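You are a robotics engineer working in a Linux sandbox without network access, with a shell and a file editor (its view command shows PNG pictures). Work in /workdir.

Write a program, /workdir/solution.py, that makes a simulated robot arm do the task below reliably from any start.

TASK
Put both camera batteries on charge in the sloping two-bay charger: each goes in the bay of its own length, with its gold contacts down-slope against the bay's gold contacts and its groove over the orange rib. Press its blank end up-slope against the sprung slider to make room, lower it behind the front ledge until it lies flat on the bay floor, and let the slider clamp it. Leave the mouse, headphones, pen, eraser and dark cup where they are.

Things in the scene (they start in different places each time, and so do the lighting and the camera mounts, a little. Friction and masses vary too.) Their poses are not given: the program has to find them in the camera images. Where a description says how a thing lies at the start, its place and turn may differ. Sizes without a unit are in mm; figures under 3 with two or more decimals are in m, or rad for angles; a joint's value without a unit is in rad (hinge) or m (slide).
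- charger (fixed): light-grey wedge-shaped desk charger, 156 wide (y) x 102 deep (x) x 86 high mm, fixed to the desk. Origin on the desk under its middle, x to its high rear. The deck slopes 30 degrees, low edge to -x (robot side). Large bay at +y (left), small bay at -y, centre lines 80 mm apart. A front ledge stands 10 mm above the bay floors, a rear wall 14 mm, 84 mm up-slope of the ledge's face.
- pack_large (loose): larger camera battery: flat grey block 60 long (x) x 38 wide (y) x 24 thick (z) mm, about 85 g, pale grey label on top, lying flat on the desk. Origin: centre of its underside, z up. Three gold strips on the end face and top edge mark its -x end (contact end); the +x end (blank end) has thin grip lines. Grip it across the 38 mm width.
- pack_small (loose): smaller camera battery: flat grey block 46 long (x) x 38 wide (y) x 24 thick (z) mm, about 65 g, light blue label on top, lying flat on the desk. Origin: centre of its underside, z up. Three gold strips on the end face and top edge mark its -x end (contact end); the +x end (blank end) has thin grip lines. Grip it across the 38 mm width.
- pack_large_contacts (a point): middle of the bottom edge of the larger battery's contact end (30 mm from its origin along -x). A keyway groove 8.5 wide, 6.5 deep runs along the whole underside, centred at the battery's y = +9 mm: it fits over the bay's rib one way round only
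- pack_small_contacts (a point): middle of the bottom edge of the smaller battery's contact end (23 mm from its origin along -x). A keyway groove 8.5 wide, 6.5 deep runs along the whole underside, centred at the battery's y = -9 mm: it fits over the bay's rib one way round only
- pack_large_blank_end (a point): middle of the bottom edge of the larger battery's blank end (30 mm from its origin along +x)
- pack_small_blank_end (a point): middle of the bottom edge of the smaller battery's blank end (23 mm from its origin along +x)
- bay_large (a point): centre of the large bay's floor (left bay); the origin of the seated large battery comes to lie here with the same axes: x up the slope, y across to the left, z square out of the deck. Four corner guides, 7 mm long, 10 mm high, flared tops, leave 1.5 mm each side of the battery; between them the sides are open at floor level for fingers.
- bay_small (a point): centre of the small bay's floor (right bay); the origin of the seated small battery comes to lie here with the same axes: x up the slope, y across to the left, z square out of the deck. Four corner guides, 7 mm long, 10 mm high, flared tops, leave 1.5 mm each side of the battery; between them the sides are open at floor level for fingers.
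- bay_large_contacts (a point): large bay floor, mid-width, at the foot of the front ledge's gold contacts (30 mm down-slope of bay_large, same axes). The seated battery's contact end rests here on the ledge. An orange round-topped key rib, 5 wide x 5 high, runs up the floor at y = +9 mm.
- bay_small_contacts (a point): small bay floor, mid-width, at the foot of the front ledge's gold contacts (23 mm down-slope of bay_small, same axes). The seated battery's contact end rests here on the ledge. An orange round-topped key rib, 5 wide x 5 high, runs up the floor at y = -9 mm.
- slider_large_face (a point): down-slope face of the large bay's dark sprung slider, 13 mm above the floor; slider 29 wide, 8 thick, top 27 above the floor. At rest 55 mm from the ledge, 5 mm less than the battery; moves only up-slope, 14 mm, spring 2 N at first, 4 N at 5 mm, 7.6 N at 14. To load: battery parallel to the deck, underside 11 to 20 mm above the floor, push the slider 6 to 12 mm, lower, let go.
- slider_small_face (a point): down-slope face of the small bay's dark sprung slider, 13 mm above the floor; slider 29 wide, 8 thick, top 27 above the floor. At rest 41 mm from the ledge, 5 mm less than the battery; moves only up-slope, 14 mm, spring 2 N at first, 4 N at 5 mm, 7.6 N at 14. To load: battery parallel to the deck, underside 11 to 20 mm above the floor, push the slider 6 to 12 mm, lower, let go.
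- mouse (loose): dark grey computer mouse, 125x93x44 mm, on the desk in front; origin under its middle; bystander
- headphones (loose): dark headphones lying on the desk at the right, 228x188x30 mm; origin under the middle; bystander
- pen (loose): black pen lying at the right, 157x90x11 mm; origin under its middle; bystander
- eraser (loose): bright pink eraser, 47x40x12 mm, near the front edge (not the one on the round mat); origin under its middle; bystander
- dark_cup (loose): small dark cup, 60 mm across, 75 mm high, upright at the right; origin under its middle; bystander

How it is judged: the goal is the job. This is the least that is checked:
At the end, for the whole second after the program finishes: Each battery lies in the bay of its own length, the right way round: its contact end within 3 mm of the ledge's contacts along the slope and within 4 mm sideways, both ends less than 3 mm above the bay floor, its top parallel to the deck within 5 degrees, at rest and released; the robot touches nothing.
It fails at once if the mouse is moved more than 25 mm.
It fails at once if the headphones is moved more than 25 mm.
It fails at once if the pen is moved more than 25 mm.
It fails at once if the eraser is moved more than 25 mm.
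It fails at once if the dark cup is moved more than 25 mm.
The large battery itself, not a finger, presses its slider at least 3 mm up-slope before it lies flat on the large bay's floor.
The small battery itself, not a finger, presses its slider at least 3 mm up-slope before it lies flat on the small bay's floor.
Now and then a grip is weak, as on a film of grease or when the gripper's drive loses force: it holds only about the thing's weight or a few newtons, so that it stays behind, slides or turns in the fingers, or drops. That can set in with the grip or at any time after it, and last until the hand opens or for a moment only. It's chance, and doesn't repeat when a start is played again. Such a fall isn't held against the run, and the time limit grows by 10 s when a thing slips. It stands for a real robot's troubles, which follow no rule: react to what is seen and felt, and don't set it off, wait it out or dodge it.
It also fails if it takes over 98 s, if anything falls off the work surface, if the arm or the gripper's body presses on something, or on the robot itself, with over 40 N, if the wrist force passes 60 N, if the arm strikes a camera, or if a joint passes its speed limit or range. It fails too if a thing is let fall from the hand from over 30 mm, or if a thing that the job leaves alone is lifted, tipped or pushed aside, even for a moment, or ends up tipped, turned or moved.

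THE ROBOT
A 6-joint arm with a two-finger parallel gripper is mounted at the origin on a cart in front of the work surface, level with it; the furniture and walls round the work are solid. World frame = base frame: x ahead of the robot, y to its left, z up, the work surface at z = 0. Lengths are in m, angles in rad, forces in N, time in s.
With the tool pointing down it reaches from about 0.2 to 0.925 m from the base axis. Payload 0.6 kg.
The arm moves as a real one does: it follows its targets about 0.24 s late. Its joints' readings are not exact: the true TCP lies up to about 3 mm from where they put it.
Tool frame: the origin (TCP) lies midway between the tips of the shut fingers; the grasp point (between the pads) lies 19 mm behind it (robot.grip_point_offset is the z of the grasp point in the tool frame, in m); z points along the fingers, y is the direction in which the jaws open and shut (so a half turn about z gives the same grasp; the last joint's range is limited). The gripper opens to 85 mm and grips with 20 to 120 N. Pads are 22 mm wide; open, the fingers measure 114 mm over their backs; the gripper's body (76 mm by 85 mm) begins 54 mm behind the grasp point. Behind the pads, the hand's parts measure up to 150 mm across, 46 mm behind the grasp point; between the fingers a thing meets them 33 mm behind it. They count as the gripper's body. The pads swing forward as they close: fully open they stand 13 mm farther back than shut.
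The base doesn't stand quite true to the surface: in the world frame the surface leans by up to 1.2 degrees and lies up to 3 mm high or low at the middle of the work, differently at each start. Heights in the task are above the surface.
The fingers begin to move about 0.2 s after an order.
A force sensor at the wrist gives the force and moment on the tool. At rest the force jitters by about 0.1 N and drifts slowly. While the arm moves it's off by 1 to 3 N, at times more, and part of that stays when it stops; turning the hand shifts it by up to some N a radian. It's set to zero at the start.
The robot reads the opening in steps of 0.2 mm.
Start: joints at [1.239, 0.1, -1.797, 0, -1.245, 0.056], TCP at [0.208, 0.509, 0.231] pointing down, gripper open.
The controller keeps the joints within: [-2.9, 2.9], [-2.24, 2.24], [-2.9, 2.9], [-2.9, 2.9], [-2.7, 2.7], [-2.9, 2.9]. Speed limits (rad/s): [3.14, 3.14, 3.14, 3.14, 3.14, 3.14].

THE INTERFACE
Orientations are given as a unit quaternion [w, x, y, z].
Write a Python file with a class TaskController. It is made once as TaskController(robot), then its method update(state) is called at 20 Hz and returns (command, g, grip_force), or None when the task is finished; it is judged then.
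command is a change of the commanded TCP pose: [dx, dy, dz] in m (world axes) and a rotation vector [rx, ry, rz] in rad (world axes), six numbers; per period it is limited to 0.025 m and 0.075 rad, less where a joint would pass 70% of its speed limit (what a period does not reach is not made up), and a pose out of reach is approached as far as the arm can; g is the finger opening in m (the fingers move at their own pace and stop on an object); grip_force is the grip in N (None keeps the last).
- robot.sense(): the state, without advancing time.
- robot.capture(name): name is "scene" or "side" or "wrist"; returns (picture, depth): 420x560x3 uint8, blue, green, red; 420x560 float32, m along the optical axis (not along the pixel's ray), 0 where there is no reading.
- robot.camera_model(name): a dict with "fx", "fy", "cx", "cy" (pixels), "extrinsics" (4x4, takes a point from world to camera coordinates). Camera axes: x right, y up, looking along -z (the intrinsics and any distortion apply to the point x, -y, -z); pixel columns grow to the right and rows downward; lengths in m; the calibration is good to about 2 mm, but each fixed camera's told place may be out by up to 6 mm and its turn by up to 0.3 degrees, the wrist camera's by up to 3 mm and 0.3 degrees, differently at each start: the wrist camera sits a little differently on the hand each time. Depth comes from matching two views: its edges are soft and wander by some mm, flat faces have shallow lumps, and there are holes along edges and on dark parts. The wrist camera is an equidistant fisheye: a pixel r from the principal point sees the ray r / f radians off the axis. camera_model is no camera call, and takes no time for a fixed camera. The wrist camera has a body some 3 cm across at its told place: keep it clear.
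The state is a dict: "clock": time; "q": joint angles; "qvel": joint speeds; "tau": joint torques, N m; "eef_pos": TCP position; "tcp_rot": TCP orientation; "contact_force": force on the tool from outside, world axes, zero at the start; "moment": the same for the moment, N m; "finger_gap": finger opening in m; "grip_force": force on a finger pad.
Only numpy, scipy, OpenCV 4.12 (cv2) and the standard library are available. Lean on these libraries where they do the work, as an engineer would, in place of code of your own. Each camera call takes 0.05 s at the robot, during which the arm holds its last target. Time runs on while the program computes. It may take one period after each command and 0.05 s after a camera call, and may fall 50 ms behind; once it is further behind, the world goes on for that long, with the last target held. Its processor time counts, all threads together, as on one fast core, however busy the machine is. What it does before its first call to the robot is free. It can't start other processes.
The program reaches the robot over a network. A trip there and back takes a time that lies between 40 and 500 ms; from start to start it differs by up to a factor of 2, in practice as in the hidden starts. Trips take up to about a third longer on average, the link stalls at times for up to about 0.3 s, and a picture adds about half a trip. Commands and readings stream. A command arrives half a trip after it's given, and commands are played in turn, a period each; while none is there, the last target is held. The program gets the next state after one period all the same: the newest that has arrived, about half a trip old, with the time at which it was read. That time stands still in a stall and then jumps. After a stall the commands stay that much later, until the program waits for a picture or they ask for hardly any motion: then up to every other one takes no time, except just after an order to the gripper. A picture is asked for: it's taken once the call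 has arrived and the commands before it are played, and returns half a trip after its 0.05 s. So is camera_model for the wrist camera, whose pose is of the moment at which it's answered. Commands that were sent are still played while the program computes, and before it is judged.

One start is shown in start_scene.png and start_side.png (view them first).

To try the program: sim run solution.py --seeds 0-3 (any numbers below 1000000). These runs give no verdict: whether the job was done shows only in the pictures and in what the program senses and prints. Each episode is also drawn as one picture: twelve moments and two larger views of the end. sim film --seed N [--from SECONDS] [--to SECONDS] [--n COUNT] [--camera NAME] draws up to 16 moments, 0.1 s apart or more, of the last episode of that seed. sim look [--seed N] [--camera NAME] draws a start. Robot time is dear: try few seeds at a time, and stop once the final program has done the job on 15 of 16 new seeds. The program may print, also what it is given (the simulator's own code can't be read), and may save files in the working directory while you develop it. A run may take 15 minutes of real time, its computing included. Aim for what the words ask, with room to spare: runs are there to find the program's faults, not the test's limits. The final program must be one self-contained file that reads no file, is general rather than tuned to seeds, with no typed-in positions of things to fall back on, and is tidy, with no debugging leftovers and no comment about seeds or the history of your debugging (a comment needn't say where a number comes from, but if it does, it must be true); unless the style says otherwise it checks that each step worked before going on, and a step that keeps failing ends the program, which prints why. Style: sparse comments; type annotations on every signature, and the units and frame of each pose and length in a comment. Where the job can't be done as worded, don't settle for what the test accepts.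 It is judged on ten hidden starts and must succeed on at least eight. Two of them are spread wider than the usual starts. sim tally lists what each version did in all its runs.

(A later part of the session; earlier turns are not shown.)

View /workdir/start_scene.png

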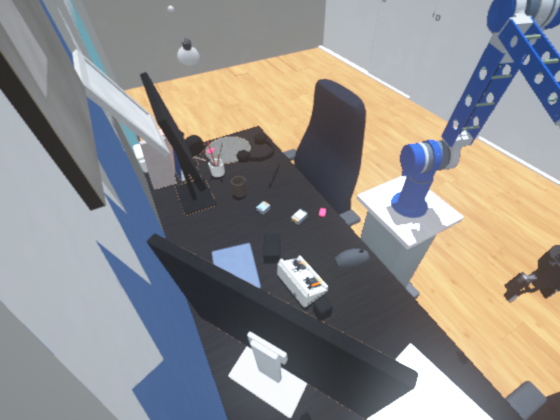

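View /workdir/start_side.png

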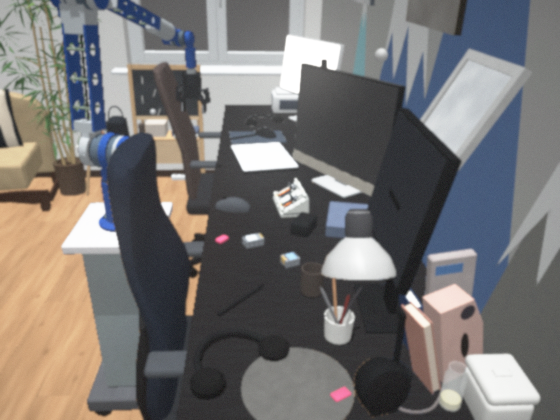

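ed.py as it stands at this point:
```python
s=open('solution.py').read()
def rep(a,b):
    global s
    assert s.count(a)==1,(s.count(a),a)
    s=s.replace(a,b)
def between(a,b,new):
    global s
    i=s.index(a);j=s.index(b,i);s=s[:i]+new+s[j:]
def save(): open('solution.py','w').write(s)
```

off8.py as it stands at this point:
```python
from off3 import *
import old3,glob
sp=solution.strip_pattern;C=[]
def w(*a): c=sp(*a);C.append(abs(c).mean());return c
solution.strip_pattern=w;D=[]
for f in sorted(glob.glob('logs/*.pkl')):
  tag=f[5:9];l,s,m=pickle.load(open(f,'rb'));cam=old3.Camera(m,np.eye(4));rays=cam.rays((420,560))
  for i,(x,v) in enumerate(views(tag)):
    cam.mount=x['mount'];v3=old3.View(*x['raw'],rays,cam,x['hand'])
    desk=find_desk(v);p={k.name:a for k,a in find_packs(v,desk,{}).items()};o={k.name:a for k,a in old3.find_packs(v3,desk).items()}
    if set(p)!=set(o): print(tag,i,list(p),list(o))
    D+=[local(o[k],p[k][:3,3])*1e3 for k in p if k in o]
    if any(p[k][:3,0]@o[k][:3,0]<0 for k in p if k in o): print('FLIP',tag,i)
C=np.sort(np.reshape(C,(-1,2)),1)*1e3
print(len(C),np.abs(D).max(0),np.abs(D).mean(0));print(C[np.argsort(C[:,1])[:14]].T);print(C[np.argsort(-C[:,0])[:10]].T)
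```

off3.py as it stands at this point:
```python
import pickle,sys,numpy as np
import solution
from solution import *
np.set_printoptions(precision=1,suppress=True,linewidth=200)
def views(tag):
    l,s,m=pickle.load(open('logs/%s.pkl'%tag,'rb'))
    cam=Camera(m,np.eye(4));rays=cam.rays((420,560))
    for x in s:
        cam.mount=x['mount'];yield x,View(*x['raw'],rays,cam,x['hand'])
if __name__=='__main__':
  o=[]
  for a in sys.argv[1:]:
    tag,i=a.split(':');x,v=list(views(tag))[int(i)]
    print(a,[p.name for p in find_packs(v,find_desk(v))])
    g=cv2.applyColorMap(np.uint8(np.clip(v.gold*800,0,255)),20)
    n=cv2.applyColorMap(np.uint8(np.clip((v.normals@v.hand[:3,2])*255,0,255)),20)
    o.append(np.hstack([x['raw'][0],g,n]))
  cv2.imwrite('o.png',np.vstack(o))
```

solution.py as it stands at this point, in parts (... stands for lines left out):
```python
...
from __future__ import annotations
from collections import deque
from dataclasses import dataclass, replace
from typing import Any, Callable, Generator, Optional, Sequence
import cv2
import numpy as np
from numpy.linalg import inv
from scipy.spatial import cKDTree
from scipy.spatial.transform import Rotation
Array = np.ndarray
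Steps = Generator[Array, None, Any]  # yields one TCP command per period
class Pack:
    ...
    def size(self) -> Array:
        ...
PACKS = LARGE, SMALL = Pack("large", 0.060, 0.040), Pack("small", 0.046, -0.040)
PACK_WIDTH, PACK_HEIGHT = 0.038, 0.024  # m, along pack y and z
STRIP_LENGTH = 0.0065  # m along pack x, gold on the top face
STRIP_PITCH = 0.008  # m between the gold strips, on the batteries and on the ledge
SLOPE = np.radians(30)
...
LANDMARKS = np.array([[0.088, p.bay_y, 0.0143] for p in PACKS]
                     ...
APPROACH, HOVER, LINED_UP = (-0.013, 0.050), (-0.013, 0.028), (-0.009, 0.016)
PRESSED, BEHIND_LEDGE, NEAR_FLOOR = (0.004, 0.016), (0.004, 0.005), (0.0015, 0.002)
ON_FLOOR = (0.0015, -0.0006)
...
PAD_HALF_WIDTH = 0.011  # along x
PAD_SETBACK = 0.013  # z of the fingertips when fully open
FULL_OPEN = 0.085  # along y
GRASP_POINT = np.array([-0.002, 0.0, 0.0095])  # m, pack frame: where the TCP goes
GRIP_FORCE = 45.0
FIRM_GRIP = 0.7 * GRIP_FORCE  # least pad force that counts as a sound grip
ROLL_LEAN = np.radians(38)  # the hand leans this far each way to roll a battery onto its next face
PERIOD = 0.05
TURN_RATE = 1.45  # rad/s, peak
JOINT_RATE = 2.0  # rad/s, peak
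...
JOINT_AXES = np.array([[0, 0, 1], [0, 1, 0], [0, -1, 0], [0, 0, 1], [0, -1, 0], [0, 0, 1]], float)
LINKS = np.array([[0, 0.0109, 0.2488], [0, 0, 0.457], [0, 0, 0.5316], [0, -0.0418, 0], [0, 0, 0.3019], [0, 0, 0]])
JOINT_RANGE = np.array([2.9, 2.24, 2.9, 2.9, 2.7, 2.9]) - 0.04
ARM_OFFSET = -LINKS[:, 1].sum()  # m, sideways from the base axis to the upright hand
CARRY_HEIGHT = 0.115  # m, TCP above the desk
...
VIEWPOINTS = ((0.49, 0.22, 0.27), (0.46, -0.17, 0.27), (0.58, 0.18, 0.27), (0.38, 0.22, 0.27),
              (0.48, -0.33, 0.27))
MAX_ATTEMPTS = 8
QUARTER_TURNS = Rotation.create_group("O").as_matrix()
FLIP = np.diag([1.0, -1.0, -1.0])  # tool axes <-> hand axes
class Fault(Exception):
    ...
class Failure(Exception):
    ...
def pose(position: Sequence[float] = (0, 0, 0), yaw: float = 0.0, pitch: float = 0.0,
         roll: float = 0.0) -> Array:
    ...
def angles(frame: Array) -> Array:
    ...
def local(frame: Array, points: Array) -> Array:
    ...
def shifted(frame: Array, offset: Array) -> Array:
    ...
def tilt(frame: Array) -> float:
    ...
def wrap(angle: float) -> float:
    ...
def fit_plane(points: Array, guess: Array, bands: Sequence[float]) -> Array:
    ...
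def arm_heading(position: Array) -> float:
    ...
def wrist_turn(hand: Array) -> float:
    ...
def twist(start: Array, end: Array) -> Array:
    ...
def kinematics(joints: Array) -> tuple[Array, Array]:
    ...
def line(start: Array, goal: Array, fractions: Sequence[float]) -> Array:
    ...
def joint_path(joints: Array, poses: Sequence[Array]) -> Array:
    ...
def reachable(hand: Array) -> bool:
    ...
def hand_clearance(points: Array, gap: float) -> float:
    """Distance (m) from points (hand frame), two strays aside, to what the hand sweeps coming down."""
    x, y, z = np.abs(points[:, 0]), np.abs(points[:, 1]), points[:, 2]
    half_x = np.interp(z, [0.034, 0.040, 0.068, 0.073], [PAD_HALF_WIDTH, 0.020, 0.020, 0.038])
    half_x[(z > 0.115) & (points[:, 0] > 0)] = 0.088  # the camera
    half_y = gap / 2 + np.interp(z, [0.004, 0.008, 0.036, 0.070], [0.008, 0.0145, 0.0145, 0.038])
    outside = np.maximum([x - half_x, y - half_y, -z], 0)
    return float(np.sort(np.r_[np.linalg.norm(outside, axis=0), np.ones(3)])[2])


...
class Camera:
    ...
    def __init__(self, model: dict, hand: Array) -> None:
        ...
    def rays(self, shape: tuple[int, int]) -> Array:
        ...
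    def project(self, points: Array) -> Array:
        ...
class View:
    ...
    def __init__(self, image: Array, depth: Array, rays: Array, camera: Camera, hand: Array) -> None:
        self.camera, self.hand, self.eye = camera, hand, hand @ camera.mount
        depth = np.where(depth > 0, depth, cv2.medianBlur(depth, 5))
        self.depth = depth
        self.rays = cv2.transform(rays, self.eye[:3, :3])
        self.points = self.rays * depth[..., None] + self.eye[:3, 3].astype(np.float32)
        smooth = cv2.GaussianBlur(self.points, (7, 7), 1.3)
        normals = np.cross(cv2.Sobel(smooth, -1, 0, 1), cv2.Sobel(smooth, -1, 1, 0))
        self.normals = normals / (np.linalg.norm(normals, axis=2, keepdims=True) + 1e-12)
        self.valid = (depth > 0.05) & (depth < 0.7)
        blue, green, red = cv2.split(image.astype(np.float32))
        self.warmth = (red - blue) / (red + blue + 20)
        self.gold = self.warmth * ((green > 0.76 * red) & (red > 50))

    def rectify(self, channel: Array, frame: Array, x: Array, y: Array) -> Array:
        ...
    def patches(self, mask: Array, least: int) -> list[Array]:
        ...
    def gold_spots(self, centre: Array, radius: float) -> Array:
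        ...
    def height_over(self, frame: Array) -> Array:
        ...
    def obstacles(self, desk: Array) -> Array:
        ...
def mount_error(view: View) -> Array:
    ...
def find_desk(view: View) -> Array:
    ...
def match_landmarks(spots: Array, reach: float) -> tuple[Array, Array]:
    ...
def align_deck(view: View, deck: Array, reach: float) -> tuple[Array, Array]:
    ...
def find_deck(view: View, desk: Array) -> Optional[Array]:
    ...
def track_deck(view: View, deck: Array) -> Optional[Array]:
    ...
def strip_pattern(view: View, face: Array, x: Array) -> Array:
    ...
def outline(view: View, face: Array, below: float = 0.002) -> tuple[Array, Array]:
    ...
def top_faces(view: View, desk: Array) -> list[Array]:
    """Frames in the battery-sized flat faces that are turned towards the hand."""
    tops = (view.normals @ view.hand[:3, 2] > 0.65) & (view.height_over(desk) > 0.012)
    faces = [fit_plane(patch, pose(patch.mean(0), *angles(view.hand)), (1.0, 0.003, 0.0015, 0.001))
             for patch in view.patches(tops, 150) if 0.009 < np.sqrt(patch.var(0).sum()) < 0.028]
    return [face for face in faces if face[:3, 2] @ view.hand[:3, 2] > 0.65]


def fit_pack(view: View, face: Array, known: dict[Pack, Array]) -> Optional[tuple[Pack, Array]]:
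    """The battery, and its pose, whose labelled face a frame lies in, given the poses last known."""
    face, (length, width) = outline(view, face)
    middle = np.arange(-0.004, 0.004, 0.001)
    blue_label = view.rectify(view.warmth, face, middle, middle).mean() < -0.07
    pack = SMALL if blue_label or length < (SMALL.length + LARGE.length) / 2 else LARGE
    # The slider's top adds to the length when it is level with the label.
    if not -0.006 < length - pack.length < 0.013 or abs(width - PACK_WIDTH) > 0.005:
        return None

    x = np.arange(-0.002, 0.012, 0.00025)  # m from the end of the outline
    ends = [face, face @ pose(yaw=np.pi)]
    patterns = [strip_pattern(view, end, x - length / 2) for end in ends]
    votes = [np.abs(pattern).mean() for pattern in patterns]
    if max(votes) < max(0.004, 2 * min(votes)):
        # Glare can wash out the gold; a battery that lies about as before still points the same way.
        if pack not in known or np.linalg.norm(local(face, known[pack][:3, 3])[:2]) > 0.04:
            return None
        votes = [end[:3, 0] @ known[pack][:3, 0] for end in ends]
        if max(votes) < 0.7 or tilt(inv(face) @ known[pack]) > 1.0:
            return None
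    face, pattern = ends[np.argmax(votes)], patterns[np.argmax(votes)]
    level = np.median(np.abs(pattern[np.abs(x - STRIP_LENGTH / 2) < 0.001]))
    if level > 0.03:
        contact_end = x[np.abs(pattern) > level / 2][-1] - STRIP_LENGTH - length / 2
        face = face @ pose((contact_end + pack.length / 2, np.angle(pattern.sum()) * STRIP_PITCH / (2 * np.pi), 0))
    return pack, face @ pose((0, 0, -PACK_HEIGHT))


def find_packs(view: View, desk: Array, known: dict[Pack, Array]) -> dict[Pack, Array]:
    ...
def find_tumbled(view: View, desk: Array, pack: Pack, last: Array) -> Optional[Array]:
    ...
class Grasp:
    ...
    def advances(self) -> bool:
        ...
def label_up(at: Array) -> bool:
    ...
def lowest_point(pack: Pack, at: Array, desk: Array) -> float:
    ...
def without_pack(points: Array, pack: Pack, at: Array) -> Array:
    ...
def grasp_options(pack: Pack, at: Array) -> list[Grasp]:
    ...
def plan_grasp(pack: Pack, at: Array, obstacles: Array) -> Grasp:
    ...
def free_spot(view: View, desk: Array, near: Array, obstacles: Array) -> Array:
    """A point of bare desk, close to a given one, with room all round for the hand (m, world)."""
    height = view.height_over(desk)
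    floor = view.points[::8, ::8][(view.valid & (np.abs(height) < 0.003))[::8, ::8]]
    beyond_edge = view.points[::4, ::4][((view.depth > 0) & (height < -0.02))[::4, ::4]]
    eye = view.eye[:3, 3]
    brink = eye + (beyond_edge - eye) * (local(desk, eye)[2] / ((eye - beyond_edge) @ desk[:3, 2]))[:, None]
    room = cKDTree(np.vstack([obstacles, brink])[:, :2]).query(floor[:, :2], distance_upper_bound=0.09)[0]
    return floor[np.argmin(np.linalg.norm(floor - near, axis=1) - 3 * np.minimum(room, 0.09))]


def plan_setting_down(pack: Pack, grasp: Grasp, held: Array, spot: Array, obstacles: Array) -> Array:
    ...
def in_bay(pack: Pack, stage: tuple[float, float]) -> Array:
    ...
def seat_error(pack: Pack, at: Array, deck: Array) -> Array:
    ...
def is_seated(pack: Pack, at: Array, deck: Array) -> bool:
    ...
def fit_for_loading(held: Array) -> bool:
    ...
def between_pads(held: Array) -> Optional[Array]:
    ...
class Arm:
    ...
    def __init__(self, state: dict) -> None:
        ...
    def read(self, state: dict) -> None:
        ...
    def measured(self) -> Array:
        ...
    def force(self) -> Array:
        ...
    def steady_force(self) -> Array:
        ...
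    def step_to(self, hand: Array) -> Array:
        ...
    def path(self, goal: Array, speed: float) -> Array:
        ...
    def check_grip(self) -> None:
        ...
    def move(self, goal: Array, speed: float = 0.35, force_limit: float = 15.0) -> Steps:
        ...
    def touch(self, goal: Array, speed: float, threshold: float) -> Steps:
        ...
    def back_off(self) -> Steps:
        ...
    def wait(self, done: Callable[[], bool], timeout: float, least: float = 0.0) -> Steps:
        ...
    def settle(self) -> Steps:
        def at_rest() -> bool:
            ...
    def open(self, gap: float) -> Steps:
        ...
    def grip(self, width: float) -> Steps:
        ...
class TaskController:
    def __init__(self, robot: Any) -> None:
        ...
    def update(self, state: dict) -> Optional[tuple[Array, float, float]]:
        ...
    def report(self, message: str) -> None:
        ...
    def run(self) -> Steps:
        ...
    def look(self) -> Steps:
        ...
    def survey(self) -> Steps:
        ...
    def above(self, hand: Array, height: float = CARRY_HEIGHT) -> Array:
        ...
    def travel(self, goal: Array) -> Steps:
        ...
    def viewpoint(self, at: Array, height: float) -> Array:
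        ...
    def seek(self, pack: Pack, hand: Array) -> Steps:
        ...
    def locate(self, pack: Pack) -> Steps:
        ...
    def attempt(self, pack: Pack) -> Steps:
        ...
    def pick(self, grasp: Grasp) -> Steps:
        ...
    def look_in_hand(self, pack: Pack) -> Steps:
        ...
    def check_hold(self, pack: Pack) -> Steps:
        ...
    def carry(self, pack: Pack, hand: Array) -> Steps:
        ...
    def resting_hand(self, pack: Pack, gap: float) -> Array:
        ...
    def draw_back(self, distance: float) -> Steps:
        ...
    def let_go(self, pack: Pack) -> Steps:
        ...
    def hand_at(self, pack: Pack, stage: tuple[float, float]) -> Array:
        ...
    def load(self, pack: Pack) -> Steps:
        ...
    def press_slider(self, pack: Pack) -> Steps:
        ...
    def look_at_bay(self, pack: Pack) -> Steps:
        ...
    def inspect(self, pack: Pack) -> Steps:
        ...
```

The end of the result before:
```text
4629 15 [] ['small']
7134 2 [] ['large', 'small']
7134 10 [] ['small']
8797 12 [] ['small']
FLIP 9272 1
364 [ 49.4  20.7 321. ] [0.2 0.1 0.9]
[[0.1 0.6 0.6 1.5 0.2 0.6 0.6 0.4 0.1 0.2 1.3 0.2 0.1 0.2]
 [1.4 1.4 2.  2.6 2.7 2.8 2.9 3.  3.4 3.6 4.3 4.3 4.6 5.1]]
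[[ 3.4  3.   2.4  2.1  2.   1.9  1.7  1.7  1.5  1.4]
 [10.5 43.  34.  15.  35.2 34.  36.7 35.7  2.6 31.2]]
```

```bash
cd /workdir; python3 - <<'E'
from ed import *
rep("self.gold = self.warmth * (","self.gold = np.maximum(self.warmth, 0) * (")
rep("max(0.004, 2 * min(votes))","max(0.003, 2 * min(votes))")
rep("""    tops = (view.normals @ view.hand[:3, 2] > 0.65) & (view.height_over(desk) > 0.012)
""","""    height = view.height_over(desk)
    tops = (view.normals @ view.hand[:3, 2] > 0.65) & (height > 0.012) & (height < 0.14)
""")
save()
E
python3 off8.py; python3 mkdev.py; sim run dev.py --seeds 14,16-20
```

```text
4629 15 [] ['small']
7134 2 ['small'] ['large', 'small']
7134 10 [] ['small']
363 [0. 0. 0.] [0. 0. 0.]
[[0.  0.  0.1 0.  0.  0.  0.  0.6 0.  0.  0.  0.  0.  0. ]
 [0.  0.1 1.2 2.4 2.5 2.6 2.6 2.9 3.1 3.4 4.  4.2 4.8 5.9]]
[[ 0.6  0.4  0.4  0.3  0.3  0.2  0.2  0.2  0.2  0.2]
 [ 2.9 42.1 49.  47.1 46.  35.3 38.7 44.4 42.3 49.7]]
seed 14: ran (47.15 s, 0.89 s of it while the program computed)
  peaks (forces smoothed over 0.04 s; joint_speed as a share of its limit): {'wrist_N': 13.78, 'joint_speed': 0.61}
  printed:
    tag 4629
      2.5 s:    deck [0.482 0.273 0.024] [ 10.6 -30.5  -0.1]
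      5.8 s:    pick lean 0.0 at [0.461 0.006 0.007] yaw 114 clear 67.2 open 54 load True
      9.9 s:    held [-2.7  0.  10.5] pitch -0.1  
     14.4 s:    held [-1.5  0.  10.5] pitch -0.1  [[-14.2, -0.0, 28.1], [-14.2, -0.0, 28.1]]
     17.2 s:    held [-1.5  0.  10.5] pitch 0.0  [[3.5, -0.3, 15.9], [3.5, -0.3, 15.7]]
     20.1 s:    held [-1.5  0.  10.5] pitch -0.1  [[1.8, 0.2, 2.0], [1.8, 0.2, 2.2]]
     24.2 s: the large battery is seated
     24.2 s:    | large [ 0.1 -0.2  0.6] [-0.6 -0.   0.1]
     27.7 s:    pick lean 0.0 at [ 0.439 -0.214  0.008] yaw 61 clear 62.1 open 54 load True
     31.9 s:    held [-1.7  0.  10.4] pitch 0.1  
     36.3 s:    held [-0.6  0.  10.4] pitch 0.1  [[-14.1, -0.2, 28.1], [-14.1, -0.2, 28.0]]
     38.8 s:    held [-0.6  0.  10.4] pitch 0.2  [[3.4, -0.5, 15.9], [3.4, -0.5, 15.8]]
     41.8 s:    held [-0.6  0.  10.4] pitch -0.3  [[1.8, 0.1, 1.9], [1.8, 0.1, 2.3]]
     45.6 s: the small battery is seated
     45.6 s:    | large [ 0.1 -0.1  0.4] [-0.7 -0.1 -0.1] | small [ 0.3 -0.1  0.1] [-0.  -0.5  0.2]
     45.6 s: both batteries are seated
seed 16: ran (50.62 s, 0.88 s of it while the program computed)
  peaks (forces smoothed over 0.04 s; joint_speed as a share of its limit): {'wrist_N': 16.63, 'joint_speed': 0.56}
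  printed:
    tag 2675
      5.7 s:    deck [0.536 0.192 0.025] [ -4.1 -29.6  -0.3]
      9.1 s:    pick lean 0.0 at [ 0.471 -0.332  0.012] yaw -121 clear 58.5 open 54 load True
     13.5 s:    held [-2.8  0.   9.6] pitch 0.1  
     17.9 s:    held [-2.8  0.   9.6] pitch 0.1  [[-13.0, 0.0, 28.1], [-13.0, 0.0, 28.1]]
     20.6 s:    held [-2.8  0.   9.6] pitch 0.1  [[3.6, -0.2, 15.9], [3.6, -0.2, 15.8]]
     23.6 s:    held [-2.7  0.   9.6] pitch 0.1  [[2.7, 0.6, 2.9], [2.7, 0.6, 3.1]]
     27.8 s: the large battery is seated
     27.8 s:    | large [-0.  -0.4  0.4] [-0.  -0.2  0. ]
     30.9 s:    pick lean 0.0 at [ 0.443 -0.223  0.011] yaw 9 clear 72.4 open 54 load True
     35.1 s:    held [-1.2  0.   9.8] pitch -0.0  
     39.1 s:    held [-1.3  0.   9.8] pitch -0.0  [[-12.9, -0.1, 28.1], [-12.9, -0.1, 28.1]]
     41.8 s:    held [-1.2  0.   9.8] pitch 0.2  [[3.4, -0.5, 15.9], [3.4, -0.5, 15.7]]
     44.9 s:    held [-1.2  0.   9.8] pitch -0.4  [[3.4, 0.9, 2.5], [3.4, 0.9, 3.1]]
     49.1 s: the small battery is seated
     49.1 s:    | small [-0.2 -0.3  0.1] [-1.1 -0.4  0. ] | large [-0.2 -0.4  0.5] [-0.1 -0.2  0.2]
     49.1 s: both batteries are seated
seed 17: ran (48.0 s, 0.87 s of it while the program computed)
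  peaks (forces smoothed over 0.04 s; joint_speed as a share of its limit): {'wrist_N': 10.31, 'joint_speed': 0.46}
  printed:
    tag 5542
      5.3 s:    deck [0.558 0.232 0.033] [ -4.4 -30.    1.3]
      8.7 s:    pick lean 0.0 at [ 0.461 -0.109  0.009] yaw -143 clear 80.8 open 54 load True
     12.7 s:    held [-3.6  0.  10. ] pitch 0.1  
     17.1 s:    held [-2.3  0.  10. ] pitch 0.1  [[-14.2, 0.1, 28.1], [-14.2, 0.1, 28.1]]
     19.7 s:    held [-2.2  0.  10. ] pitch 0.2  [[3.4, -0.3, 15.8], [3.4, -0.3, 15.7]]
     22.4 s:    held [-2.1  0.  10. ] pitch 0.2  [[1.7, 0.3, 2.1], [1.7, 0.3, 2.2]]
     26.1 s: the large battery is seated
     26.1 s:    | large [ 0.5 -0.2  0.3] [ 0.1 -0.2 -0.1]
     29.6 s:    pick lean 0.0 at [ 0.551 -0.322  0.006] yaw -138 clear 8.2 open 47 load True
     33.4 s:    held [-3.   0.   9.8] pitch 0.0  
     37.6 s:    held [-1.7  0.   9.8] pitch 0.0  [[-14.3, -0.1, 28.2], [-14.3, -0.2, 28.2]]
     40.0 s:    held [-1.5  0.   9.8] pitch 0.1  [[3.3, -0.5, 15.8], [3.3, -0.5, 15.7]]
     42.8 s:    held [-1.7  0.   9.8] pitch -0.2  [[3.3, 0.7, 2.7], [3.3, 0.6, 3.1]]
     46.5 s: the small battery is seated
     46.5 s:    | large [-0.2 -0.2  0.4] [-0.  -0.1  0.2] | small [ 0.1 -0.3 -0. ] [-0.  -0.6  0. ]
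     46.5 s: both batteries are seated
seed 18: ran (57.58 s, 0.98 s of it while the program computed)
  peaks (forces smoothed over 0.04 s; joint_speed as a share of its limit): {'wrist_N': 10.93, 'joint_speed': 0.61}
  printed:
    tag 6842
      2.6 s:    deck [0.445 0.211 0.029] [-12.3 -30.7   0.8]
      6.2 s:    pick lean 0.0 at [ 0.508 -0.063  0.01 ] yaw -148 clear 28.3 open 54 load True
     10.4 s:    held [-1.9  0.  10.1] pitch 0.1  
     10.5 s:    WEAK 21.7 ['load', 'carry']
     10.8 s: large battery: the grip has gone weak
     12.8 s:    held [-2.  0. 10.] pitch 0.1  
     12.9 s:    WEAK 14.8 ['move']
     16.5 s:    pick lean 0.0 at [ 0.508 -0.062  0.01 ] yaw -148 clear 29.2 open 54 load True
     20.6 s:    held [-2.8  0.  10.3] pitch 0.0  
     25.0 s:    held [-2.6  0.  10.3] pitch 0.0  [[-13.2, 0.1, 28.1], [-13.2, 0.1, 28.1]]
     27.7 s:    held [-2.6  0.  10.3] pitch 0.1  [[3.7, -0.0, 15.9], [3.7, -0.0, 15.7]]
     30.4 s:    held [-2.7  0.  10.3] pitch -0.2  [[2.0, 0.6, 2.0], [2.0, 0.6, 2.4]]
     34.5 s: the large battery is seated
     34.5 s:    | large [0.2 0.3 0.4] [ 0.1 -0.2  0.1]
     38.2 s:    pick lean 0.0 at [ 0.416 -0.21   0.008] yaw 83 clear 51.5 open 54 load True
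     42.3 s:    held [-2.   0.  10.4] pitch -0.1  
     46.9 s:    held [-2.1  0.  10.3] pitch -0.1  [[-12.9, -0.0, 28.1], [-12.9, -0.0, 28.1]]
     49.4 s:    held [-2.2  0.  10.4] pitch -0.0  [[3.8, -0.3, 15.9], [3.8, -0.3, 15.8]]
     52.1 s:    held [-2.2  0.  10.3] pitch -0.4  [[1.9, 0.1, 2.0], [1.8, 0.1, 2.3]]
     56.1 s: the small battery is seated
     56.1 s:    | large [0.3 0.4 0.3] [-0.1 -0.3  0.1] | small [0.3 0.2 0.2] [-0.1 -0.4 -0.3]
     56.1 s: both batteries are seated
seed 19: ran (48.35 s, 0.83 s of it while the program computed)
  peaks (forces smoothed over 0.04 s; joint_speed as a share of its limit): {'wrist_N': 13.38, 'joint_speed': 0.63}
  printed:
    tag 5329
      2.9 s:    deck [0.57  0.214 0.031] [-13.2 -30.5   1.2]
      6.1 s:    pick lean 0.0 at [ 0.55  -0.179  0.009] yaw -103 clear 48.4 open 54 load True
     10.4 s:    held [-2.5  0.   9.9] pitch -0.1  
     14.5 s:    held [-2.4  0.   9.8] pitch -0.1  [[-13.1, 0.0, 28.1], [-13.1, -0.0, 28.1]]
     17.3 s:    held [-2.3  0.   9.8] pitch 0.1  [[3.5, -0.1, 15.9], [3.5, -0.1, 15.7]]
     20.2 s:    held [-2.5  0.   9.8] pitch -0.1  [[2.1, 0.2, 2.0], [2.1, 0.2, 2.2]]
     24.2 s: the large battery is seated
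     24.2 s:    | large [ 0.1 -0.8  0.6] [ 0.1 -0.3  0.6]
     28.2 s:    pick lean 0.0 at [ 0.459 -0.238  0.007] yaw 101 clear 99.7 open 54 load True
     32.4 s:    held [-1.2  0.  10.1] pitch 0.1  
     37.2 s:    held [-1.1  0.  10.1] pitch 0.1  [[-13.1, 0.0, 28.0], [-13.1, 0.0, 28.1]]
     39.8 s:    held [-0.9  0.  10.1] pitch 0.3  [[3.5, -0.2, 15.9], [3.5, -0.2, 15.8]]
     42.7 s:    held [-0.9  0.  10.1] pitch -0.3  [[1.9, 0.1, 1.9], [1.9, 0.1, 2.3]]
     46.8 s: the small battery is seated
     46.8 s:    | large [-0.1 -1.1  0.3] [ 0.1 -0.2  0. ] | small [-0.  -0.5  0.3] [ 0.1 -0.2 -0.2]
     46.8 s: both batteries are seated
seed 20: ran (62.79 s, 1.11 s of it while the program computed)
  peaks (forces smoothed over 0.04 s; joint_speed as a share of its limit): {'wrist_N': 12.72, 'joint_speed': 0.55}
  printed:
    tag 6210
      2.7 s:    deck [0.59  0.156 0.023] [  1.1 -30.4  -0.4]
      5.5 s:    pick lean 0.0 at [ 0.519 -0.036  0.008] yaw 40 clear 28.9 open 54 load True
      8.7 s:    WEAK 30.8 ['pick', 'pick']
      9.7 s: large battery: the grip has gone weak
     10.3 s:    held [-2.6  0.   9.7] pitch 0.0  
     10.7 s:    WEAK 29.3 ['move']
     13.9 s:    pick lean 0.0 at [ 0.518 -0.036  0.008] yaw 41 clear 30.3 open 54 load True
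     17.9 s:    held [-2.4  0.  10.1] pitch -0.0  
     18.9 s:    WEAK 18.2 ['load', 'carry']
     19.1 s: large battery: it slipped out of the fingers
     24.5 s:    pick lean 0.0 at [ 0.506 -0.028  0.007] yaw 21 clear 47.5 open 54 load True
     28.6 s:    held [-1.8  0.   9.7] pitch 0.0  
     32.2 s:    held [-2.   0.   9.7] pitch 0.0  [[-12.9, 0.1, 28.1], [-12.9, 0.0, 28.1]]
     34.8 s:    held [-2.   0.   9.7] pitch 0.2  [[3.3, -0.3, 15.8], [3.3, -0.3, 15.6]]
     37.6 s:    held [-1.8  0.   9.7] pitch 0.1  [[1.6, 0.4, 2.1], [1.6, 0.4, 2.3]]
     41.6 s: the large battery is seated
     41.6 s:    | large [-0.1 -0.4  0.4] [ 0.2 -0.2  0.2]
     44.3 s:    pick lean 0.0 at [ 0.47  -0.149  0.009] yaw -38 clear 53.6 open 54 load True
     48.5 s:    held [-2.1  0.   9.7] pitch 0.2  
     52.1 s:    held [-2.1  0.   9.7] pitch 0.1  [[-12.9, -0.2, 28.0], [-12.9, -0.2, 28.1]]
     54.6 s:    held [-2.   0.   9.7] pitch 0.4  [[3.3, -0.5, 15.9], [3.3, -0.5, 15.7]]
     57.4 s:    held [-2.   0.   9.7] pitch 0.2  [[2.3, 0.8, 2.4], [2.3, 0.8, 2.7]]
     61.3 s: the small battery is seated
     61.3 s:    | large [-0.2 -0.5 -0. ] [-0.  -0.4 -0.4] | small [-0.2 -0.3  0.6] [-0.  -0.7 -0.5]
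     61.3 s: both batteries are seated
seed 14 drawn, picture: /workdir/pics/film_40_14.png
seed 16 drawn, picture: /workdir/pics/film_40_16.png
seed 17 drawn, picture: /workdir/pics/film_40_17.png
seed 18 drawn, picture: /workdir/pics/film_40_18.png
seed 19 drawn, picture: /workdir/pics/film_40_19.png
seed 20 drawn, picture: /workdir/pics/film_40_20.png
6 run
```

```bash
cd /workdir; python3 - <<'E'
from off3 import *
l,s,m=pickle.load(open('logs/5542.pkl','rb'))
for i,(x,v) in enumerate(views('5542')):
    if i not in (1,3): continue
    P=local(v.hand,v.points[v.valid&(v.depth<.15)&(-np.einsum('ijk,ijk->ij',v.normals,v.rays)/np.linalg.norm(v.rays,axis=2)>.3)])*1e3
    gap=85 if i==1 else 37
    for z in range(5,100,7):
        Q=P[(abs(P[:,2]-z)<2)&(abs(P[:,1])>(21 if z<20 else 0))]
        if len(Q)>10: print(gap,z,'y %.1f (model %.1f)  x %.1f (model %.1f)'%(np.percentile(abs(Q[:,1]),99),gap/2+np.interp(z,[4,8,36,70],[8,14.5,14.5,38]),np.percentile(Q[:,0],98),np.interp(z,[34,40,68,73],[11,20,20,38])))
E
sim film --seed 17 --from 30 --to 35 --n 6 --camera side
```

```text
85 19 y 46.8 (model 57.0)  x 11.5 (model 11.0)
85 26 y 49.7 (model 57.0)  x 11.8 (model 11.0)
85 33 y 53.6 (model 57.0)  x 11.5 (model 11.0)
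85 40 y 47.4 (model 59.8)  x 11.7 (model 20.0)
85 47 y 47.6 (model 64.6)  x 11.4 (model 20.0)
85 54 y 63.0 (model 69.4)  x 13.9 (model 20.0)
85 61 y 68.9 (model 74.3)  x 13.5 (model 20.0)
85 68 y 70.7 (model 79.1)  x 16.7 (model 20.0)
85 75 y 69.8 (model 80.5)  x 17.7 (model 38.0)
85 82 y 68.6 (model 80.5)  x 17.7 (model 38.0)
85 89 y 68.2 (model 80.5)  x 19.9 (model 38.0)
85 96 y 67.5 (model 80.5)  x 20.5 (model 38.0)
37 12 y 188.9 (model 33.0)  x 11.7 (model 11.0)
37 19 y 192.9 (model 33.0)  x 11.3 (model 11.0)
37 26 y 29.7 (model 33.0)  x 11.6 (model 11.0)
37 33 y 24.1 (model 33.0)  x 11.7 (model 11.0)
37 40 y 35.0 (model 35.8)  x 13.3 (model 20.0)
37 47 y 47.3 (model 40.6)  x 13.4 (model 20.0)
37 54 y 50.1 (model 45.4)  x 12.6 (model 20.0)
37 61 y 52.9 (model 50.3)  x 12.8 (model 20.0)
37 68 y 55.3 (model 55.1)  x 17.7 (model 20.0)
37 75 y 57.1 (model 56.5)  x 17.7 (model 38.0)
37 82 y 60.0 (model 56.5)  x 17.7 (model 38.0)
37 89 y 61.7 (model 56.5)  x 19.8 (model 38.0)
37 96 y 63.3 (model 56.5)  x 20.4 (model 38.0)
picture: /workdir/pics/part_0_17.png
```

View /workdir/pics/part_0_17.png

```bash
cd /workdir; python3 - <<'E'
from ed import *
rep("""    half_y = gap / 2 + np.interp(z, [0.004, 0.008, 0.036, 0.070], [0.008, 0.0145, 0.0145, 0.038])
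""","""    beyond_pads = np.interp(z, [0.004, 0.008, 0.034, 0.046, 0.095], [0.008, 0.0145, 0.0145, 0.029, 0.046])
    half_y = np.minimum(gap / 2 + beyond_pads, 0.075)
""")
save()
E
sed -n 305,625p solution.py; python3 -m pyflakes solution.py; awk 'length>120' solution.py
```

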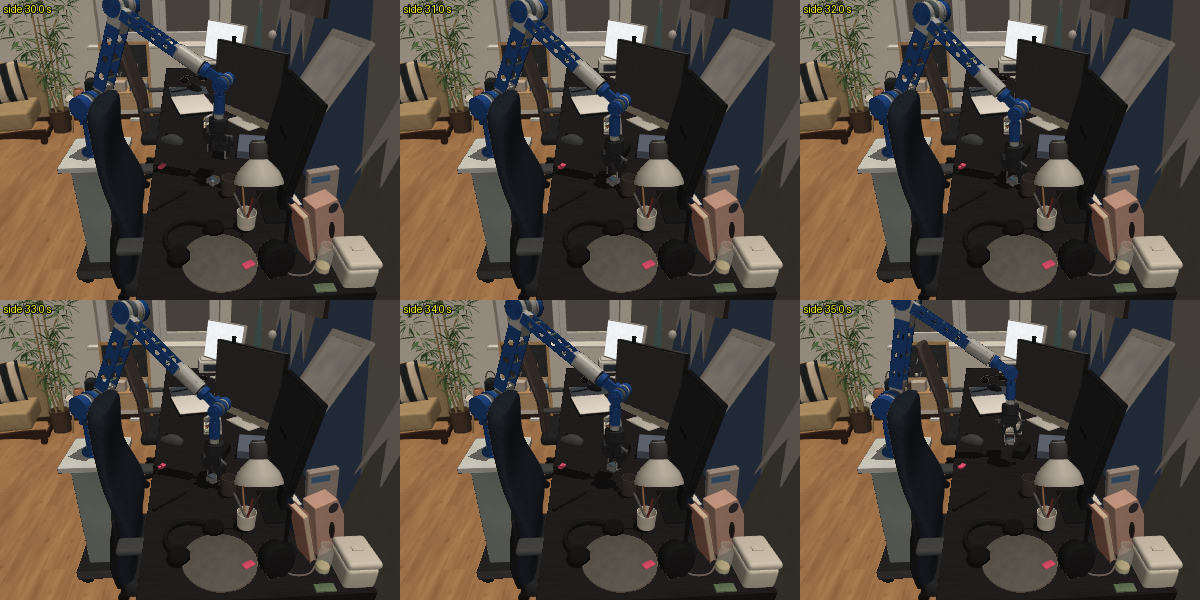

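```text
    spots = view.gold_spots(deck[:3, 3], 0.12 + reach / 2)
    for _ in range(2):
        seen, model = match_landmarks(local(deck, spots), reach)
        if len(seen) < 2:
            break
        yaw = roll = 0.0
        if np.ptp(model[:, 1]) > 0.06:
            spread_seen, spread_model = ((p[:, :2] - p[:, :2].mean(0)) @ [1, 1j] for p in (seen, model))
            yaw = np.angle(np.vdot(spread_model, spread_seen))
            roll = np.polyfit(model[:, 1], seen[:, 2] - model[:, 2], 1)[0]
        middle = model.mean(0)
        deck = deck @ pose((*seen.mean(0)[:2], middle[2] + roll * middle[1]), yaw, 0, roll) @ pose(-middle)
    return deck, model


def find_deck(view: View, desk: Array) -> Optional[Array]:
    """The deck frame, from a sloping face that carries the charger's landmarks."""
    sloping = np.abs(view.normals @ desk[:3, 2] - np.cos(SLOPE)) < 0.09
    for patch in sorted(view.patches(sloping & (view.height_over(desk) > 0.015), 300), key=len, reverse=True):
        face = fit_plane(patch, pose(patch.mean(0)), (1.0, 0.004, 0.002, 0.001))
        normal = face[:3, 2] @ desk[:3, :3]
        deck = desk @ pose(local(desk, face[:3, 3]), np.arctan2(-normal[1], -normal[0]), -SLOPE)
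        deck, landmarks = align_deck(view, deck, 0.14)
        if len(landmarks) >= 5 and landmarks[:, 0].max() > 0:
            return desk @ pose(local(desk, deck[:3, 3]), angles(inv(desk) @ deck)[0], -SLOPE)
    return None


def track_deck(view: View, deck: Array) -> Optional[Array]:
    """The deck frame moved to where this view shows it."""
    x, y, z = local(deck, view.points[::2, ::2][view.valid[::2, ::2]]).T
    between_bays = z[(np.abs(x - 0.045) < 0.032) & (np.abs(y) < 0.014) & (np.abs(z) < 0.007)]
    if len(between_bays) < 50:
        return None
    deck, landmarks = align_deck(view, deck @ pose((0, 0, np.median(between_bays))), 0.01)
    return deck if len(landmarks) >= 2 else None


def strip_pattern(view: View, face: Array, x: Array) -> Array:
    """Strength and sideways phase (complex) of the gold strips at each x (m) of a top-face frame."""
    y = np.arange(-1.5, 1.5, 1 / 16) * STRIP_PITCH
    return view.rectify(view.gold, face, x, y) @ np.exp(2j * np.pi * y / STRIP_PITCH) / len(y)


def outline(view: View, face: Array, below: float = 0.002) -> tuple[Array, Array]:
    """A frame centred on, and x along, the rectangle lying in a frame's plane or up to a depth (m) below.

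    Also returns its length and width (m), which are zero if there is none.
    """
    step = 0.0005  # m per raster cell
    grid = np.arange(-0.05, 0.05, step)
    height = view.rectify(view.height_over(face), face, grid, grid)
    mask = cv2.morphologyEx(np.uint8((height > -below) & (height < 0.002)), cv2.MORPH_OPEN,
                            cv2.getStructuringElement(cv2.MORPH_ELLIPSE, (21, 21)))
    labels = cv2.connectedComponents(mask)[1]
    middle = labels[len(grid) // 2, len(grid) // 2]
    if not middle:
        return face, np.zeros(2)
    corners = grid[0] + step * cv2.boxPoints(cv2.minAreaRect(np.float32(np.argwhere(labels == middle))))
    short, long = sorted((corners[1] - corners[0], corners[2] - corners[1]), key=np.linalg.norm)
    edge_loss = 0.002  # m, from the soft edges of the depth picture
    return (face @ pose((*corners.mean(0), 0), np.arctan2(long[1], long[0])),
            np.linalg.norm([long, short], axis=1) + edge_loss)


def top_faces(view: View, desk: Array) -> list[Array]:
    """Frames in the battery-sized flat faces that are turned towards the hand."""
    height = view.height_over(desk)
    tops = (view.normals @ view.hand[:3, 2] > 0.65) & (height > 0.012) & (height < 0.14)
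    faces = [fit_plane(patch, pose(patch.mean(0), *angles(view.hand)), (1.0, 0.003, 0.0015, 0.001))
             for patch in view.patches(tops, 150) if 0.009 < np.sqrt(patch.var(0).sum()) < 0.028]
    return [face for face in faces if face[:3, 2] @ view.hand[:3, 2] > 0.65]


def fit_pack(view: View, face: Array, known: dict[Pack, Array]) -> Optional[tuple[Pack, Array]]:
    """The battery, and its pose, whose labelled face a frame lies in, given the poses last known."""
    face, (length, width) = outline(view, face)
    middle = np.arange(-0.004, 0.004, 0.001)
    blue_label = view.rectify(view.warmth, face, middle, middle).mean() < -0.07
    pack = SMALL if blue_label or length < (SMALL.length + LARGE.length) / 2 else LARGE
    # The slider's top adds to the length when it is level with the label.
    if not -0.006 < length - pack.length < 0.013 or abs(width - PACK_WIDTH) > 0.005:
        return None

    x = np.arange(-0.002, 0.012, 0.00025)  # m from the end of the outline
    ends = [face, face @ pose(yaw=np.pi)]
    patterns = [strip_pattern(view, end, x - length / 2) for end in ends]
    votes = [np.abs(pattern).mean() for pattern in patterns]
    if max(votes) < max(0.003, 2 * min(votes)):
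        # Glare can wash out the gold; a battery that lies about as before still points the same way.
        if pack not in known or np.linalg.norm(local(face, known[pack][:3, 3])[:2]) > 0.04:
            return None
        votes = [end[:3, 0] @ known[pack][:3, 0] for end in ends]
        if max(votes) < 0.7 or tilt(inv(face) @ known[pack]) > 1.0:
            return None
    face, pattern = ends[np.argmax(votes)], patterns[np.argmax(votes)]
    level = np.median(np.abs(pattern[np.abs(x - STRIP_LENGTH / 2) < 0.001]))
    if level > 0.03:
        contact_end = x[np.abs(pattern) > level / 2][-1] - STRIP_LENGTH - length / 2
        face = face @ pose((contact_end + pack.length / 2, np.angle(pattern.sum()) * STRIP_PITCH / (2 * np.pi), 0))
    return pack, face @ pose((0, 0, -PACK_HEIGHT))


def find_packs(view: View, desk: Array, known: dict[Pack, Array]) -> dict[Pack, Array]:
    """Poses of the batteries that show their labels."""
    return dict(filter(None, (fit_pack(view, face, known) for face in top_faces(view, desk))))


def find_tumbled(view: View, desk: Array, pack: Pack, last: Array) -> Optional[Array]:
    """Pose of a battery on its back, side or end; of those that look alike, the nearest to its last pose."""
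    for face in top_faces(view, desk):
        face, flat_size = outline(view, face)
        # The flat part of the underside beside the groove is as wide as a side or an end.
        if abs(flat_size[1] - PACK_HEIGHT) > 0.005 or tilt(inv(desk) @ face) > np.radians(6):
            continue
        height = local(desk, face[:3, 3])[2]
        face, size = outline(view, face, 0.009)
        poses = []
        for turn in QUARTER_TURNS:
            if turn[2, 2] < 0.5 and np.all(np.abs(np.abs(turn) @ pack.size - [*size, height]) < [0.007, 0.007, 0.003]):
                centre = face @ pose((0, 0, -height / 2))
                centre[:3, :3] = centre[:3, :3] @ turn
                poses.append(centre @ pose((0, 0, -PACK_HEIGHT / 2)))
        if poses:
            return max(poses, key=lambda at: at[:3, 2] @ last[:3, 2])
    return None


# ---------------------------------------------------------------- planning

@dataclass
class Grasp:
    hand: Array  # pose
    lean: float  # pitch of the hand from square to the battery; set down at the opposite lean, it rolls
    for_loading: bool  # label up with the camera at the blank end, as the bay needs
    width: float  # m between the pads when holding
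    opening: float = FULL_OPEN  # m between the pads when coming down
    clearance: float = 0.0  # m

    @property
    def advances(self) -> bool:
        return self.for_loading or self.lean != 0


def label_up(at: Array) -> bool:
    return bool(at[2, 2] > 0.5)


def lowest_point(pack: Pack, at: Array, desk: Array) -> float:
    """Height (m) of a battery's lowest corner over the desk."""
    centre = inv(desk) @ at @ pose((0, 0, PACK_HEIGHT / 2))
    return float(centre[2, 3] - np.abs(centre[2, :3]) @ pack.size / 2)


def without_pack(points: Array, pack: Pack, at: Array) -> Array:
    """The points (m, world) that do not belong to a battery at the given pose."""
    inside = np.abs(local(at, points) - [0, 0, PACK_HEIGHT / 2]) < pack.size / 2 + 0.0045
    return points[~inside.all(1)]


def grasp_options(pack: Pack, at: Array) -> list[Grasp]:
    """The reachable grasps of a battery, those that load or roll it first."""
    hands = []
    if label_up(at):
        hands = [(at @ pose(GRASP_POINT, quarter * np.pi / 2), 0.0, quarter == 0) for quarter in (0, 2, 1, 3)]
    else:
        for turn in QUARTER_TURNS:
            square = at @ pose((0, 0, PACK_HEIGHT / 2))
            square[:3, :3] = square[:3, :3] @ turn
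            if square[2, 2] > 0.9:
                hands.append((square, 0.0, False))
                for side in (-1, 1):
                    if side * turn[2, 0] > turn[2, 2] + 0.5:  # this roll brings the label higher
                        hands.append((square @ pose(pitch=side * ROLL_LEAN), side * ROLL_LEAN, False))
    grasps = [Grasp(hand, lean, for_loading, float(np.abs(hand[:3, 1] @ at[:3, :3]) @ pack.size))
              for hand, lean, for_loading in hands if reachable(hand)]
    return sorted(grasps, key=lambda grasp: (not grasp.advances, abs(wrist_turn(grasp.hand))))


def plan_grasp(pack: Pack, at: Array, obstacles: Array) -> Grasp:
    """A grasp to load or roll the battery if there is room for one, otherwise one to move it by."""
    grasps = []
    for grasp in grasp_options(pack, at):
        for rise, spare in ((0.0, 0.016), (0.0, 0.009), (0.004, 0.009)):
            hand, opening = grasp.hand @ pose((0, 0, rise)), grasp.width + spare
            grasps.append(replace(grasp, hand=hand, opening=opening,
                                  clearance=hand_clearance(local(hand, obstacles), opening)))
    if not grasps:
        raise Failure(f"the {pack.name} battery is out of reach")
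    return max(grasps, key=lambda grasp: min(grasp.clearance, 0.005) + 0.002 * grasp.advances)


def free_spot(view: View, desk: Array, near: Array, obstacles: Array) -> Array:
    """A point of bare desk, close to a given one, with room all round for the hand (m, world)."""
    height = view.height_over(desk)
    floor = view.points[::8, ::8][(view.valid & (np.abs(height) < 0.003))[::8, ::8]]
    beyond_edge = view.points[::4, ::4][((view.depth > 0) & (height < -0.02))[::4, ::4]]
    eye = view.eye[:3, 3]
    brink = eye + (beyond_edge - eye) * (local(desk, eye)[2] / ((eye - beyond_edge) @ desk[:3, 2]))[:, None]
    room = cKDTree(np.vstack([obstacles, brink])[:, :2]).query(floor[:, :2], distance_upper_bound=0.09)[0]
    return floor[np.argmin(np.linalg.norm(floor - near, axis=1) - 3 * np.minimum(room, 0.09))]


def plan_setting_down(pack: Pack, grasp: Grasp, held: Array, spot: Array, obstacles: Array) -> Array:
    """A hand pose over a spot (m, world) that leaves the battery ready to be loaded or rolled."""
    options = []
    for turn in np.radians([-135, -90, -45, 0, 45, 90, 135]):
        yaw = arm_heading(spot) + turn
        hand = pose(spot + [0, 0, GRASP_POINT[2]], yaw, -grasp.lean)
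        if not reachable(hand):
            continue
        toppled = pose(hand[:3, 3], yaw, grasp.lean - np.sign(grasp.lean) * np.pi / 2) @ held
        next_turns = [wrist_turn(g.hand) for g in grasp_options(pack, toppled) if g.advances]
        if next_turns and abs(next_turns[0]) < 2.5:
            turning = abs(turn - wrist_turn(grasp.hand)) + abs(next_turns[0] - turn) + abs(next_turns[0])
            options.append((min(hand_clearance(local(hand, obstacles), grasp.opening), 0.015), -turning, hand))
    if not options:
        raise Failure("there is no place to set the battery down")
    return max(options, key=lambda option: option[:2])[2]


def in_bay(pack: Pack, stage: tuple[float, float]) -> Array:
    """Pose (deck frame) of a battery with its contact end at the stage's (x, z)."""
    return pose((stage[0] + pack.length / 2, pack.bay_y, stage[1]))


def seat_error(pack: Pack, at: Array, deck: Array) -> Array:
    """How far (m, deck frame) a battery's contact end and blank end are from their seated places."""
    ends = np.array([[-0.5, 0, 0], [0.5, 0, 0]]) * pack.length
    error = inv(deck @ in_bay(pack, (0, 0))) @ at
    return ends @ error[:3, :3].T + error[:3, 3] - ends


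def is_seated(pack: Pack, at: Array, deck: Array) -> bool:
    allowed = [[0.0025, 0.003, 0.0025], [0.0025, 0.005, 0.0025]]  # m, deck frame, for each end
    return bool(np.all(np.abs(seat_error(pack, at, deck)) < allowed) and tilt(inv(deck) @ at) < np.radians(4))


def fit_for_loading(held: Array) -> bool:
    """Whether a battery held at this pose (hand frame) can be loaded with the fingers clear."""
    offset = inv(held)[:3, 3] - GRASP_POINT
    return bool(abs(offset[0]) < 0.006 and -0.003 < offset[2] < 0.0065 and held[0, 0] > np.cos(np.radians(10)))


def between_pads(held: Array) -> Optional[Array]:
    """A battery's measured pose (hand frame) squared up as the pads hold it, or None if they do not."""
    quarters = np.round(angles(held)[0] / (np.pi / 2))
    yaw, pitch, roll = angles(held @ pose(yaw=-quarters * np.pi / 2))
    if abs(held[1, 3]) > 0.004 or max(abs(yaw), abs(roll)) > np.radians(6):
        return None
    return pose(held[:3, 3] * [1, 0, 1], pitch=pitch) @ pose(yaw=quarters * np.pi / 2)


# ---------------------------------------------------------------- motion

class Arm:
    """Keeps the commanded hand pose and turns moves into commands, a period at a time."""

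    def __init__(self, state: dict) -> None:
        self.state = state
        self.recent = deque([state], maxlen=7)
        self.target = self.measured()
        self.opening = FULL_OPEN  # m, commanded
        self.holding: Optional[float] = None  # m, width of the thing in the fingers
        self.needs_firm_grip = False

    def read(self, state: dict) -> None:
        self.state = state
        self.recent.append(state)

    def measured(self) -> Array:
        hand = pose(self.state["eef_pos"])
        hand[:3, :3] = Rotation.from_quat(self.state["tcp_rot"], scalar_first=True).as_matrix() @ FLIP
        return hand

    def force(self) -> Array:
        return np.array(self.state["contact_force"])

    def steady_force(self) -> Array:
        return np.median([state["contact_force"] for state in self.recent], axis=0)

    def step_to(self, hand: Array) -> Array:
        command, self.target = twist(self.target, hand), hand
        return command

    def path(self, goal: Array, speed: float) -> Array:
        """A pose per period along a straight line, within a speed (m/s) and the joints' rates."""
        fractions = np.linspace(0, 1, 13)
        knots = line(self.target, goal, fractions)
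        joints = joint_path(np.array(self.state["q"]), [*line(self.measured(), self.target, [0.5]), *knots])[1:]
        step = twist(knots[0], knots[1])
        least = max(np.linalg.norm(step[:3]) / speed, np.linalg.norm(step[3:]) / TURN_RATE, 1e-4)
        times = np.r_[0, np.maximum(np.abs(np.diff(joints, axis=0)).max(1) / JOINT_RATE, least).cumsum()]
        periods = int(times[-1] / PERIOD) + 1
        strides = np.diff(np.interp(np.linspace(0, times[-1], periods + 1), times, fractions))
        progress = np.convolve(strides, np.hanning(np.clip(periods, 4, 10) + 2)[1:-1]).cumsum()
        return line(self.target, goal, progress / progress[-1])

    def check_grip(self) -> None:
        if self.holding is not None and self.state["finger_gap"] < self.holding - 0.006:
            self.holding, self.needs_firm_grip = None, False
            raise Fault("it slipped out of the fingers")
        if self.needs_firm_grip and all(state["grip_force"] < FIRM_GRIP for state in self.recent):
            raise Fault("the grip has gone weak")

    def move(self, goal: Array, speed: float = 0.35, force_limit: float = 15.0) -> Steps:
        """Moves to a pose; backs off and raises a Fault if the hand meets something."""
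        before = self.steady_force()
        for hand in self.path(goal, speed):
            yield self.step_to(hand)
            self.check_grip()
            if np.linalg.norm(self.force() - before) > force_limit:
                yield from self.back_off()
                raise Fault("the hand met something on its way")

    def touch(self, goal: Array, speed: float, threshold: float) -> Steps:
        """Creeps down to a pose, stopping short if the force along hand z rises."""
        before = self.steady_force()
        for hand in [*self.path(goal, speed), *[goal] * 24]:
            yield self.step_to(hand)
            if (self.force() - before) @ goal[:3, 2] > threshold:
```

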